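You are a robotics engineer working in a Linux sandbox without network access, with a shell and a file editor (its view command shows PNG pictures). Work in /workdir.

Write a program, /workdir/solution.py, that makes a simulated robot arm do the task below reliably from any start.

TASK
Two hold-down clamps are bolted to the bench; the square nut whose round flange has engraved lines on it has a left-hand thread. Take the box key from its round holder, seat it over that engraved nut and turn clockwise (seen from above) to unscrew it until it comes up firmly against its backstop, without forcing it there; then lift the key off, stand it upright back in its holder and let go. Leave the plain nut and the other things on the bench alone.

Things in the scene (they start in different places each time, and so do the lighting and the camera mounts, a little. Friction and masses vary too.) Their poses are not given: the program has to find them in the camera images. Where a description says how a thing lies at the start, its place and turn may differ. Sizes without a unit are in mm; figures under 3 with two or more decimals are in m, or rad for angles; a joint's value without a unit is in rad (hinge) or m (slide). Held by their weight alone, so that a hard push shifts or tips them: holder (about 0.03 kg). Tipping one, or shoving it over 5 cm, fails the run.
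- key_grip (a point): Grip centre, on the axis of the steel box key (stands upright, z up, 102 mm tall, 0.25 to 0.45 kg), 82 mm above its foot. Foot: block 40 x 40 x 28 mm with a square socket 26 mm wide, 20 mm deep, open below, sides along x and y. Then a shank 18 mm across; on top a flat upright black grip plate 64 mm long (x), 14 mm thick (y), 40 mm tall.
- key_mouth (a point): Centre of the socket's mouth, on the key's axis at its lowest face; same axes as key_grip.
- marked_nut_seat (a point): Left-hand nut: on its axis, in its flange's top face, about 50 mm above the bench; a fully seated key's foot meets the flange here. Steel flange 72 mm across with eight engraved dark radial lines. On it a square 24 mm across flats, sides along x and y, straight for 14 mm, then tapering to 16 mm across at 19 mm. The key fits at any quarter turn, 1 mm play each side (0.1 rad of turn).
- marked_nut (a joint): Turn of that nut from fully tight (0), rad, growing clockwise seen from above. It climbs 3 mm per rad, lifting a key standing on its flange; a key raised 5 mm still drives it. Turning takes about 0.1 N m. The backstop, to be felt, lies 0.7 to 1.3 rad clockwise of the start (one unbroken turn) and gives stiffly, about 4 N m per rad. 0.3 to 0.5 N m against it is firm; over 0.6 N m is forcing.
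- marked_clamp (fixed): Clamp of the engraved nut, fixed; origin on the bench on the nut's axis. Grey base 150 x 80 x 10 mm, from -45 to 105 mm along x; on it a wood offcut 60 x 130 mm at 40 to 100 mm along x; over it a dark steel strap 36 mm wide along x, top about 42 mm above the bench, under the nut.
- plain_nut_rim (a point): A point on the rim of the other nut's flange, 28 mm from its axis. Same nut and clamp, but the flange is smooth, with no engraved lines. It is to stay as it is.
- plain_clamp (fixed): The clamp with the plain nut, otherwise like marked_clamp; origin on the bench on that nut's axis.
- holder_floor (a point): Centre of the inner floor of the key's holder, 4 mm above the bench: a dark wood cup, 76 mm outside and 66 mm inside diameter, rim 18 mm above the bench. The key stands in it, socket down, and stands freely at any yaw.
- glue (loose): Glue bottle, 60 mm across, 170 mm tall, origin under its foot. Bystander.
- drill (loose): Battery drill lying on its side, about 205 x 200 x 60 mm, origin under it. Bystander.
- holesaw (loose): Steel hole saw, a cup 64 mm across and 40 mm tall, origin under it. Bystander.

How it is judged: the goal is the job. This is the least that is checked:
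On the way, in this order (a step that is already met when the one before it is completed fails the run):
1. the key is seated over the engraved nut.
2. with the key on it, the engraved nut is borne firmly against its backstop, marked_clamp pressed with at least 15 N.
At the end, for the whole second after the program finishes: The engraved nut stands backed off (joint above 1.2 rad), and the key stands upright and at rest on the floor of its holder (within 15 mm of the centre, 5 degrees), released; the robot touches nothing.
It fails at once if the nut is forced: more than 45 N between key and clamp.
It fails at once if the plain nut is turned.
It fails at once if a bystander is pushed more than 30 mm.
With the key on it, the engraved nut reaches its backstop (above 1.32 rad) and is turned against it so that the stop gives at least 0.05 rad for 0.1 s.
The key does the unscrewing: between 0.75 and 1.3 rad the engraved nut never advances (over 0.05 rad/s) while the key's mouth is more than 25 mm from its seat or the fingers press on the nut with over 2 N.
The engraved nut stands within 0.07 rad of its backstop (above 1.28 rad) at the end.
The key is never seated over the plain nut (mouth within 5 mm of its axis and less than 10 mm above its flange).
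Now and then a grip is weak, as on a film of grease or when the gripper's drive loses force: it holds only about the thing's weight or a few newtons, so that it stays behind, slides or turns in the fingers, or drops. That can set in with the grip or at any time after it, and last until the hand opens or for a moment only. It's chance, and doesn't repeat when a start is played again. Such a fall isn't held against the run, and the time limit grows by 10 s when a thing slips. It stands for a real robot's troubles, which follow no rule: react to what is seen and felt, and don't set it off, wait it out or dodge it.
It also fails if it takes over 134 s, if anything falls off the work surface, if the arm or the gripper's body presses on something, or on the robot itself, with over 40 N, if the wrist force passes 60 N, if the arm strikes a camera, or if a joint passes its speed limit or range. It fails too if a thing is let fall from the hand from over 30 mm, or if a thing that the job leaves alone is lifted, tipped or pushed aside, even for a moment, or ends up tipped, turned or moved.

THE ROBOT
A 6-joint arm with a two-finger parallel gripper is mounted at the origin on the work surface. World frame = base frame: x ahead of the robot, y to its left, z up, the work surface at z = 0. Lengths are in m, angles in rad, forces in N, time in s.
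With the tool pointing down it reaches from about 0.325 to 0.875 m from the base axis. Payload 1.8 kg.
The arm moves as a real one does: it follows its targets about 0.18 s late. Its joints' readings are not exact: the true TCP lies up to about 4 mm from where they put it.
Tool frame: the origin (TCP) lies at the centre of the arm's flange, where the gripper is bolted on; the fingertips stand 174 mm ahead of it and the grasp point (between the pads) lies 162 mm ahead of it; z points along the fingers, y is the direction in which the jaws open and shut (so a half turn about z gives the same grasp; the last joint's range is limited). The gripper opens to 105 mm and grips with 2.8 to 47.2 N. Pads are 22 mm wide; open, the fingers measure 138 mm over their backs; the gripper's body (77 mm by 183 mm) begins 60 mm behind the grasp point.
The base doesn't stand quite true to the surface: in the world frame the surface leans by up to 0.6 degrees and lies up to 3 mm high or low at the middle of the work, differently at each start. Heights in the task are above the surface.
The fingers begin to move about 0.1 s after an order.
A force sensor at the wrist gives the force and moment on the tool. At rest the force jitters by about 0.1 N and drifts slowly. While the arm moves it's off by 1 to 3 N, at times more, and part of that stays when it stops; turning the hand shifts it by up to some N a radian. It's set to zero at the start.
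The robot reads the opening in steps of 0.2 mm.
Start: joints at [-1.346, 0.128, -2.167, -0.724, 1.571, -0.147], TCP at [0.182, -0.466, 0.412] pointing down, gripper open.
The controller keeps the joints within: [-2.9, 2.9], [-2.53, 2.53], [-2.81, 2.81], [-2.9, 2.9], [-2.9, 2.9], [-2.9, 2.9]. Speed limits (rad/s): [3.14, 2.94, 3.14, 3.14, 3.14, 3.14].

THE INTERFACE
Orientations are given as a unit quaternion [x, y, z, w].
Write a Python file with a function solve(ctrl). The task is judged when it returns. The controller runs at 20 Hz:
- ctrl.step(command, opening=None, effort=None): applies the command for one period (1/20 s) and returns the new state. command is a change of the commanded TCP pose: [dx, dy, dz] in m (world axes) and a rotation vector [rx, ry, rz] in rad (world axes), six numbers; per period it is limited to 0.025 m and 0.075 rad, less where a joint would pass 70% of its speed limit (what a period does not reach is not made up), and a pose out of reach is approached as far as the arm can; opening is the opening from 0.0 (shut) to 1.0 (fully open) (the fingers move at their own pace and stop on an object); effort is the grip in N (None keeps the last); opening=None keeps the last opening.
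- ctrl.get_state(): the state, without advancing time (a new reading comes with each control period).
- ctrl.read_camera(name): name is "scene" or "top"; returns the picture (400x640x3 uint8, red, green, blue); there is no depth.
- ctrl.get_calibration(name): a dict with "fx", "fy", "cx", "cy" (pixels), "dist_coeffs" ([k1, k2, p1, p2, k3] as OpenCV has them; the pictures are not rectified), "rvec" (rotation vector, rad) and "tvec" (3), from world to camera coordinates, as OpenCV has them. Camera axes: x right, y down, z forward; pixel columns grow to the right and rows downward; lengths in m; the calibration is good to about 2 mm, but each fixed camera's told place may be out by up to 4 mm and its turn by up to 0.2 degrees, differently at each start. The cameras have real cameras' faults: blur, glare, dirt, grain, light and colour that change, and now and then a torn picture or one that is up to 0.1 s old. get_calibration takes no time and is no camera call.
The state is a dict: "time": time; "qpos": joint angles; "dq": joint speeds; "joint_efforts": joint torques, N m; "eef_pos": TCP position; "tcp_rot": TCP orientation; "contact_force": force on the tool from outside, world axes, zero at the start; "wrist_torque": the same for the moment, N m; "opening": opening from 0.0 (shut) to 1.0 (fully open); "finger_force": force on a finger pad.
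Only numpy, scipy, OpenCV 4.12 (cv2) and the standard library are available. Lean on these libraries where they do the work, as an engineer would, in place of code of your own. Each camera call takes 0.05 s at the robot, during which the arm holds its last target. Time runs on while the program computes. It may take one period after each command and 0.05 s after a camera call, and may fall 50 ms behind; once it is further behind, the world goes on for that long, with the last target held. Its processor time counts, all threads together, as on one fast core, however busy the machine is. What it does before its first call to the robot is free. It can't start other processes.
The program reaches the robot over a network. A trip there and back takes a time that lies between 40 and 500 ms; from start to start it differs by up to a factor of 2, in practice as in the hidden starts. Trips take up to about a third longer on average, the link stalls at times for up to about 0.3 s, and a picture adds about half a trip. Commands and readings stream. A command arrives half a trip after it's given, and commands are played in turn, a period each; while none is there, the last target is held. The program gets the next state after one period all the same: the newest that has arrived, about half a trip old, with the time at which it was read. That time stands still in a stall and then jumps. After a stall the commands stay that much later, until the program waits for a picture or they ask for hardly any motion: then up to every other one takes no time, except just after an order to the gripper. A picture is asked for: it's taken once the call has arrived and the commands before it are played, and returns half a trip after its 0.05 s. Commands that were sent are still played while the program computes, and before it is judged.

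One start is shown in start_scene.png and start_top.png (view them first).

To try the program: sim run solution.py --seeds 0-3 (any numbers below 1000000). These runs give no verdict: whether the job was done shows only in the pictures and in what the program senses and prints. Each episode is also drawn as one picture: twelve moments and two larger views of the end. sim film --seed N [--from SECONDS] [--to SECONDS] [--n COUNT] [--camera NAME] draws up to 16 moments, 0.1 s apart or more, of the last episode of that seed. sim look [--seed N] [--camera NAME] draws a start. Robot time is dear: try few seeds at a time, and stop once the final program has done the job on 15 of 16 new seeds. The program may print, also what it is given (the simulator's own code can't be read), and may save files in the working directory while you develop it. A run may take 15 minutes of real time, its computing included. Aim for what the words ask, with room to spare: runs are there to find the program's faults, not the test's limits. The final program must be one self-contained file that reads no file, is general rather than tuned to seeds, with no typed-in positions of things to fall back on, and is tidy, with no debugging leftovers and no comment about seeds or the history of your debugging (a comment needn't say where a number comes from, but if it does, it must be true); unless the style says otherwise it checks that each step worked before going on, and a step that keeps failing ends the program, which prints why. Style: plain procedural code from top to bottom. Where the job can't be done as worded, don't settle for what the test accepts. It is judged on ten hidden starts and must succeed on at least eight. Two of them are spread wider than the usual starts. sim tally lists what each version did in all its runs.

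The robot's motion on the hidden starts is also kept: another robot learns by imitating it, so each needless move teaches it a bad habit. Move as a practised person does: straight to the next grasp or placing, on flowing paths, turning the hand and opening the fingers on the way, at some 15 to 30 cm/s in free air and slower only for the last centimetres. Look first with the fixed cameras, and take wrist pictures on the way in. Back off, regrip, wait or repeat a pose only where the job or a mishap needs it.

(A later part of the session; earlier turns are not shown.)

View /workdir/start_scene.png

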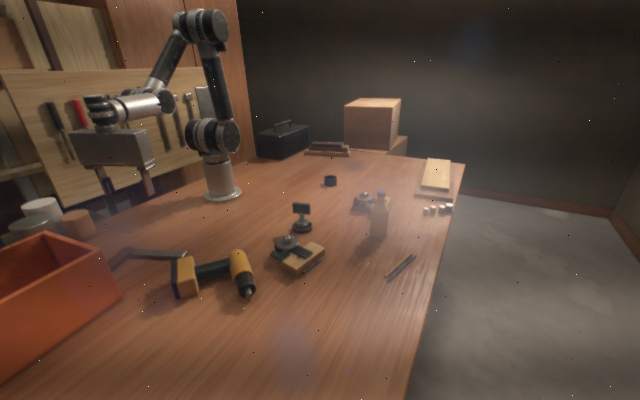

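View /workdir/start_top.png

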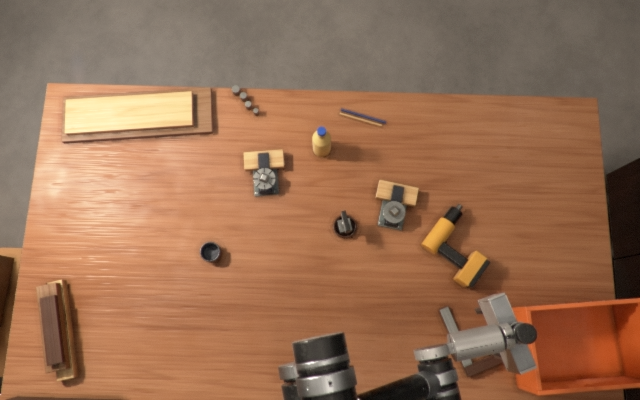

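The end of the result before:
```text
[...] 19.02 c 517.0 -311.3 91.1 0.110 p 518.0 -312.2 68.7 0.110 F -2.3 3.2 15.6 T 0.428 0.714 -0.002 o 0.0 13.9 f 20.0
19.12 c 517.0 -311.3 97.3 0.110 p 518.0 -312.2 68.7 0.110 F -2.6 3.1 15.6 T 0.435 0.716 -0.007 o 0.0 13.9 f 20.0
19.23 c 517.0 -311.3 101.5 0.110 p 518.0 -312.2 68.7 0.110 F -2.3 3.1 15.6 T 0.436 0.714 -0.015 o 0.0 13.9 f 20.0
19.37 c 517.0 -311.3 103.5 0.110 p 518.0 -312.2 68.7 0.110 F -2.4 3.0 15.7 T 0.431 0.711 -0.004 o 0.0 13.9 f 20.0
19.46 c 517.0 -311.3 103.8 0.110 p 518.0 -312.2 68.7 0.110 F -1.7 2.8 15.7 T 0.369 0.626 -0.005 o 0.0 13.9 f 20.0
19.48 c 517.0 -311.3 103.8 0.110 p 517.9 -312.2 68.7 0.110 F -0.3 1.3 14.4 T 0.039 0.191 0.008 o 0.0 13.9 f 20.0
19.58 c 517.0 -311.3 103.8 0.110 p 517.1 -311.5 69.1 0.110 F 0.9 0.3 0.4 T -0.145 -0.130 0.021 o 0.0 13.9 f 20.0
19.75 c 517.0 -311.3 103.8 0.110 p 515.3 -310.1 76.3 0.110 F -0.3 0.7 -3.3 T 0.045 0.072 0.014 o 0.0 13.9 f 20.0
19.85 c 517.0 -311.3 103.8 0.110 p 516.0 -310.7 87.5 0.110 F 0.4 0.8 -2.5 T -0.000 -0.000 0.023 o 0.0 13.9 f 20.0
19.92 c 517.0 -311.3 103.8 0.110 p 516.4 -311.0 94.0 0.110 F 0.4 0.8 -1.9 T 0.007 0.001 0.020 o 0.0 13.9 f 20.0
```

```bash
cd /workdir; python3 show.py 2 6.5 30 3
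```

View /workdir/pics/film_6_2.png

```text
6.52 c 451.9 9.4 4.0 0.750 p 452.0 9.1 5.3 0.749 F -0.4 0.1 -0.0 T 0.024 -0.011 -0.004 o 32.0 41.4 f 0.0
6.68 c 451.9 9.4 4.0 0.750 p 451.9 9.1 4.8 0.749 F -0.4 0.4 -0.1 T 0.024 -0.009 0.002 o 29.0 38.3 f 0.0
6.84 c 451.9 9.4 4.0 0.750 p 451.9 9.1 4.8 0.749 F -0.3 0.4 0.0 T 0.028 -0.012 -0.005 o 26.0 35.2 f 0.0
6.97 c 451.9 9.4 4.0 0.750 p 451.9 9.1 4.8 0.749 F -0.3 0.2 0.1 T 0.020 -0.009 0.001 o 23.0 32.6 f 0.0
7.11 c 451.9 9.4 4.0 0.750 p 451.9 9.1 4.8 0.749 F -0.2 0.3 0.1 T 0.023 -0.012 0.002 o 20.0 29.7 f 0.0
7.23 c 451.9 9.4 4.0 0.750 p 451.9 9.1 4.8 0.749 F -0.2 0.1 0.1 T 0.024 -0.005 -0.003 o 17.0 27.3 f 0.0
7.43 c 451.9 9.4 4.0 0.750 p 451.9 9.1 4.8 0.750 F -0.2 -0.2 0.1 T -0.015 -0.009 -0.003 o 14.0 23.2 f 0.0
7.58 c 451.9 9.4 4.0 0.750 p 451.9 9.8 4.8 0.751 F -0.2 0.4 0.1 T 0.027 -0.011 0.002 o 11.0 20.3 f 0.0
7.74 c 451.9 9.4 4.0 0.750 p 451.9 9.9 4.8 0.751 F -1.3 1.0 1.4 T 0.158 0.192 -0.012 o 0.0 17.6 f 0.6
7.88 c 451.9 9.4 4.0 0.750 p 451.9 9.9 4.8 0.751 F -0.6 0.4 -0.1 T 0.112 0.057 -0.003 o 0.0 14.8 f 0.4
8.02 c 451.9 9.4 4.0 0.750 p 451.9 9.9 4.8 0.751 F -0.3 0.2 -0.8 T -0.021 -0.073 -0.002 o 0.0 13.9 f 20.0
8.18 c 451.9 9.4 4.0 0.750 p 451.9 9.9 4.8 0.751 F -0.6 0.4 -0.2 T 0.073 0.058 -0.005 o 0.0 13.9 f 20.0
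8.33 c 451.9 9.4 4.0 0.750 p 451.9 9.9 4.8 0.751 F -0.8 0.5 -0.4 T 0.064 0.059 -0.005 o 0.0 13.9 f 20.0
8.43 c 451.9 9.4 4.1 0.750 p 451.9 9.9 4.8 0.751 F -0.6 0.6 -0.0 T 0.068 0.063 -0.003 o 0.0 13.9 f 20.0
8.58 c 451.9 9.4 9.0 0.750 p 451.9 9.9 4.8 0.751 F -0.7 0.7 -0.3 T 0.074 0.058 -0.008 o 0.0 13.9 f 20.0
8.78 c 451.9 9.4 24.2 0.750 p 451.9 9.9 4.8 0.751 F -0.6 0.6 -0.1 T 0.070 0.058 -0.010 o 0.0 13.9 f 20.0
8.94 c 451.9 9.4 47.0 0.750 p 451.9 9.9 4.8 0.751 F -0.7 0.6 -0.2 T 0.070 0.054 -0.009 o 0.0 13.9 f 20.0
9.09 c 451.9 9.4 69.8 0.750 p 451.8 9.9 4.8 0.751 F 0.2 -0.1 -3.0 T -0.007 -0.134 0.004 o 0.0 13.9 f 20.0
9.22 c 451.9 9.4 85.0 0.750 p 451.0 10.0 7.4 0.751 F -0.0 0.4 -5.9 T 0.041 -0.028 -0.002 o 0.0 13.9 f 20.0
9.38 c 451.9 9.4 89.9 0.750 p 449.0 10.3 23.0 0.751 F 0.1 0.3 -4.2 T 0.029 -0.066 0.001 o 0.0 13.9 f 20.0
9.51 c 451.9 9.4 90.0 0.750 p 448.5 10.4 42.1 0.751 F -0.5 -0.4 -4.7 T 0.040 -0.047 0.003 o 0.0 13.9 f 20.0
9.62 c 451.9 9.4 90.0 0.750 p 448.7 10.4 59.0 0.751 F -0.3 0.1 -4.3 T 0.034 -0.049 -0.004 o 0.0 13.9 f 20.0
9.82 c 451.9 9.4 90.0 0.750 p 448.5 10.4 81.7 0.751 F -0.1 0.0 -4.0 T 0.039 -0.029 -0.001 o 0.0 13.9 f 20.0
9.99 c 451.9 9.4 90.0 0.750 p 450.1 10.2 87.7 0.751 F -0.2 0.4 -3.8 T 0.035 -0.044 -0.000 o 0.0 13.9 f 20.0
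10.12 c 451.9 9.4 90.0 0.750 p 451.0 10.0 88.5 0.751 F -0.1 0.2 -4.2 T 0.041 -0.029 0.001 o 0.0 13.9 f 20.0
10.22 c 451.9 9.4 90.0 0.750 p 451.4 10.0 89.1 0.751 F -0.2 0.3 -4.3 T 0.039 -0.028 -0.001 o 0.0 13.9 f 20.0
10.41 c 451.9 9.4 90.0 0.750 p 451.7 9.9 90.3 0.751 F -0.2 0.4 -4.1 T 0.044 -0.024 0.005 o 0.0 13.9 f 20.0
10.55 c 453.3 10.9 90.0 0.750 p 451.8 9.9 90.6 0.751 F -0.2 0.5 -4.4 T 0.035 -0.029 -0.001 o 0.0 13.9 f 20.0
10.73 c 461.5 19.2 90.0 0.750 p 451.9 9.9 90.8 0.751 F -0.3 0.5 -4.3 T 0.043 -0.021 -0.000 o 0.0 13.9 f 20.0
10.88 c 479.1 37.1 90.0 0.752 p 451.9 9.9 90.9 0.751 F -0.4 0.2 -4.4 T 0.041 -0.021 -0.000 o 0.0 13.9 f 20.0
11.02 c 504.9 63.3 90.0 0.754 p 452.3 9.8 91.2 0.751 F -0.6 0.3 -4.4 T 0.042 0.014 -0.002 o 0.0 13.9 f 20.0
11.18 c 535.5 94.2 90.0 0.756 p 457.4 12.3 94.8 0.745 F -0.6 -0.5 -3.7 T -0.058 0.028 -0.002 o 0.0 13.9 f 20.0
11.34 c 566.0 125.2 90.0 0.759 p 471.7 27.1 94.1 0.747 F -1.1 0.0 -4.7 T -0.007 0.044 0.007 o 0.0 13.9 f 20.0
11.49 c 591.8 151.4 90.0 0.761 p 493.8 49.3 93.3 0.750 F -0.9 -0.2 -4.6 T -0.006 0.029 0.002 o 0.0 13.9 f 20.0
11.64 c 609.4 169.2 90.0 0.762 p 522.1 77.5 93.4 0.752 F -0.6 0.2 -4.7 T 0.025 -0.008 -0.001 o 0.0 13.9 f 20.0
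11.79 c 617.6 177.6 90.0 0.763 p 552.3 108.2 93.1 0.756 F -0.3 0.4 -3.5 T 0.054 -0.040 0.001 o 0.0 13.9 f 20.0
11.93 c 619.0 179.0 90.0 0.763 p 578.6 135.2 92.6 0.759 F 0.6 0.8 -3.4 T 0.086 -0.070 -0.003 o 0.0 13.9 f 20.0
12.03 c 619.0 179.0 87.7 0.763 p 591.4 148.8 91.9 0.760 F 0.1 0.8 -4.6 T 0.104 -0.075 0.000 o 0.0 13.9 f 20.0
12.20 c 619.0 179.0 80.4 0.763 p 608.8 166.9 92.0 0.762 F 0.5 0.3 -3.9 T 0.094 -0.074 0.004 o 0.0 13.9 f 20.0
12.38 c 619.0 179.0 76.1 0.763 p 617.3 176.2 91.3 0.762 F -0.1 0.7 -4.1 T 0.074 -0.056 0.000 o 0.0 13.9 f 20.0
12.54 c 619.0 179.0 76.0 0.763 p 618.7 178.1 90.9 0.762 F -0.1 0.3 -3.8 T 0.052 -0.052 0.003 o 0.0 13.9 f 20.0
12.69 c 619.0 179.0 76.0 0.763 p 619.2 178.5 86.0 0.762 F -0.6 0.0 -4.3 T 0.033 0.029 -0.000 o 0.0 13.9 f 20.0
12.82 c 619.0 179.0 76.0 0.763 p 620.5 178.9 82.1 0.763 F -0.2 0.6 -4.1 T 0.049 -0.045 -0.002 o 0.0 13.9 f 20.0
12.92 c 619.0 179.0 76.0 0.763 p 621.1 179.0 79.8 0.763 F 0.1 0.5 -4.1 T 0.056 -0.101 0.001 o 0.0 13.9 f 20.0
13.11 c 619.0 179.0 76.0 0.763 p 619.8 178.9 77.8 0.763 F 0.0 0.3 -4.1 T 0.040 -0.013 -0.003 o 0.0 13.9 f 20.0
13.29 c 619.0 179.0 76.0 0.763 p 619.4 178.9 77.2 0.763 F -0.2 0.5 -4.0 T 0.040 -0.025 0.004 o 0.0 13.9 f 20.0
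13.37 c 619.0 179.0 76.0 0.763 p 619.3 178.9 77.1 0.763 F -0.3 0.4 -4.2 T 0.041 -0.026 -0.003 o 0.0 13.9 f 20.0
13.59 c 619.0 179.0 75.4 0.763 p 619.1 178.8 77.0 0.763 F -0.5 0.1 -4.2 T 0.040 -0.025 0.003 o 0.0 13.9 f 20.0
13.73 c 619.0 179.0 74.8 0.763 p 619.1 178.8 76.9 0.763 F -0.2 0.5 -4.0 T 0.041 -0.021 0.006 o 0.0 13.9 f 20.0
13.83 c 619.0 179.0 74.2 0.763 p 619.1 178.8 76.9 0.763 F -0.2 0.4 -3.9 T 0.038 -0.029 0.004 o 0.0 13.9 f 20.0
13.96 c 619.0 179.0 73.6 0.763 p 619.1 178.8 76.9 0.763 F -0.1 0.6 -4.1 T 0.045 -0.023 0.000 o 0.0 13.9 f 20.0
14.19 c 619.0 179.0 73.0 0.763 p 619.1 178.8 77.0 0.763 F -0.2 0.4 -3.8 T 0.041 -0.036 -0.002 o 0.0 13.9 f 20.0
14.34 c 619.0 179.0 72.4 0.763 p 619.1 178.8 75.5 0.763 F -0.1 0.7 -4.5 T 0.032 -0.022 0.002 o 0.0 13.9 f 20.0
14.48 c 619.0 179.0 71.8 0.763 p 619.1 178.8 74.8 0.763 F -0.3 0.4 -4.1 T 0.042 -0.026 -0.004 o 0.0 13.9 f 20.0
14.59 c 619.0 179.0 71.2 0.763 p 619.1 178.8 74.5 0.763 F -0.2 0.6 -4.1 T 0.039 -0.024 0.003 o 0.0 13.9 f 20.0
14.70 c 619.0 179.0 70.6 0.763 p 619.1 178.8 74.1 0.763 F -0.1 0.5 -4.0 T 0.045 -0.024 -0.006 o 0.0 13.9 f 20.0
14.92 c 619.0 179.0 70.0 0.763 p 619.1 178.8 73.2 0.763 F -0.4 0.4 -4.2 T 0.043 -0.024 -0.000 o 0.0 13.9 f 20.0
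15.07 c 619.0 179.0 69.4 0.763 p 619.1 178.8 72.6 0.763 F -0.3 0.5 -4.1 T 0.037 -0.018 -0.002 o 0.0 13.9 f 20.0
15.23 c 619.0 179.0 68.8 0.763 p 619.1 178.8 72.0 0.763 F -0.3 0.4 -4.1 T 0.035 -0.028 0.003 o 0.0 13.9 f 20.0
15.36 c 619.0 179.0 68.2 0.763 p 619.1 178.8 71.5 0.763 F -0.3 0.6 -4.0 T 0.048 -0.023 0.002 o 0.0 13.9 f 20.0
15.54 c 619.0 179.0 67.6 0.763 p 619.1 178.8 70.7 0.763 F -0.4 0.5 -4.1 T 0.037 -0.026 0.006 o 0.0 13.9 f 20.0
15.68 c 619.0 179.0 67.0 0.763 p 619.1 178.8 70.2 0.763 F -0.1 0.5 -4.0 T 0.037 -0.031 0.007 o 0.0 13.9 f 20.0
15.82 c 619.0 179.0 66.4 0.763 p 619.1 178.8 69.6 0.763 F -0.3 0.6 -4.0 T 0.045 -0.025 0.004 o 0.0 13.9 f 20.0
15.98 c 619.0 179.0 65.8 0.763 p 619.1 178.8 69.0 0.763 F -0.5 0.7 -3.7 T 0.099 0.051 -0.002 o 0.0 13.9 f 20.0
16.12 c 619.0 179.0 65.2 0.763 p 619.1 178.9 68.6 0.763 F -1.3 1.3 -2.3 T 0.273 0.249 -0.008 o 0.0 13.9 f 20.0
16.19 c 619.0 179.0 64.6 0.763 p 619.1 178.9 68.4 0.763 F -1.6 1.8 -1.7 T 0.383 0.360 -0.009 o 0.0 13.9 f 20.0
16.44 c 619.0 179.0 64.0 0.763 p 619.1 178.9 67.5 0.763 F -2.3 2.6 -0.6 T 0.631 0.577 -0.011 o 0.0 13.9 f 20.0
16.52 c 619.0 179.0 63.4 0.763 p 619.1 178.9 67.1 0.763 F -2.3 2.6 -0.2 T 0.677 0.613 -0.015 o 0.0 13.9 f 20.0
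16.69 c 619.0 179.0 63.4 0.763 p 619.1 178.9 66.3 0.763 F -2.6 2.8 0.1 T 0.729 0.664 -0.017 o 0.0 14.1 f 20.1
16.79 c 619.0 179.0 63.4 0.763 p 618.9 178.9 65.4 0.763 F -2.4 2.7 -3.2 T 0.740 0.563 -0.022 o 0.0 14.1 f 20.0
17.01 c 619.0 179.0 63.4 0.763 p 618.9 178.9 64.1 0.763 F -3.3 2.7 -3.6 T 0.638 0.791 -0.008 o 0.0 14.1 f 20.0
17.14 c 619.0 179.0 63.4 0.763 p 619.0 178.9 64.1 0.763 F -3.2 2.8 -3.7 T 0.662 0.792 -0.013 o 0.0 14.1 f 20.0
17.33 c 619.0 179.0 63.4 0.763 p 619.0 178.9 64.1 0.763 F -3.5 2.9 -4.4 T 0.670 0.794 -0.011 o 0.0 14.1 f 20.0
17.49 c 619.0 179.0 63.4 0.763 p 619.0 178.9 64.1 0.763 F -3.4 2.7 -4.6 T 0.675 0.795 -0.010 o 0.0 14.1 f 20.0
17.64 c 619.0 179.0 63.5 0.763 p 619.0 178.9 64.1 0.763 F -3.5 2.8 -4.8 T 0.686 0.799 -0.012 o 0.0 14.1 f 20.0
17.77 c 619.0 179.0 65.7 0.763 p 619.0 178.9 64.1 0.763 F -3.4 2.7 -4.8 T 0.690 0.795 -0.015 o 0.0 14.1 f 20.0
17.93 c 619.0 179.0 72.8 0.763 p 619.0 178.9 64.1 0.763 F -3.5 2.9 -4.7 T 0.697 0.801 -0.011 o 0.0 14.1 f 20.0
18.08 c 619.0 179.0 83.4 0.763 p 619.0 178.9 64.1 0.763 F -3.3 2.9 -4.8 T 0.694 0.794 -0.012 o 0.0 14.1 f 20.0
18.23 c 619.0 179.0 94.0 0.763 p 619.0 178.9 64.1 0.763 F -3.4 2.9 -4.7 T 0.699 0.796 -0.017 o 0.0 14.1 f 20.0
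18.38 c 619.0 179.0 101.1 0.763 p 618.7 178.8 64.3 0.763 F -2.1 3.0 -4.4 T 0.725 0.536 -0.012 o 0.0 13.9 f 20.0
18.53 c 619.0 179.0 103.4 0.763 p 617.5 178.5 73.0 0.763 F -0.5 1.0 -5.5 T 0.071 0.029 -0.000 o 0.0 13.9 f 20.0
18.68 c 619.0 179.0 103.4 0.763 p 618.5 178.6 87.7 0.763 F 0.0 0.1 -3.7 T 0.048 -0.040 -0.002 o 0.0 13.9 f 20.0
18.84 c 619.0 179.0 103.4 0.763 p 618.8 178.7 98.4 0.763 F 0.2 0.5 -4.2 T 0.041 -0.017 -0.007 o 0.0 13.9 f 20.0
18.97 c 619.0 179.0 103.4 0.763 p 618.9 178.7 102.2 0.763 F -0.1 0.4 -4.2 T -0.018 -0.035 0.006 o 0.0 13.9 f 20.0
```

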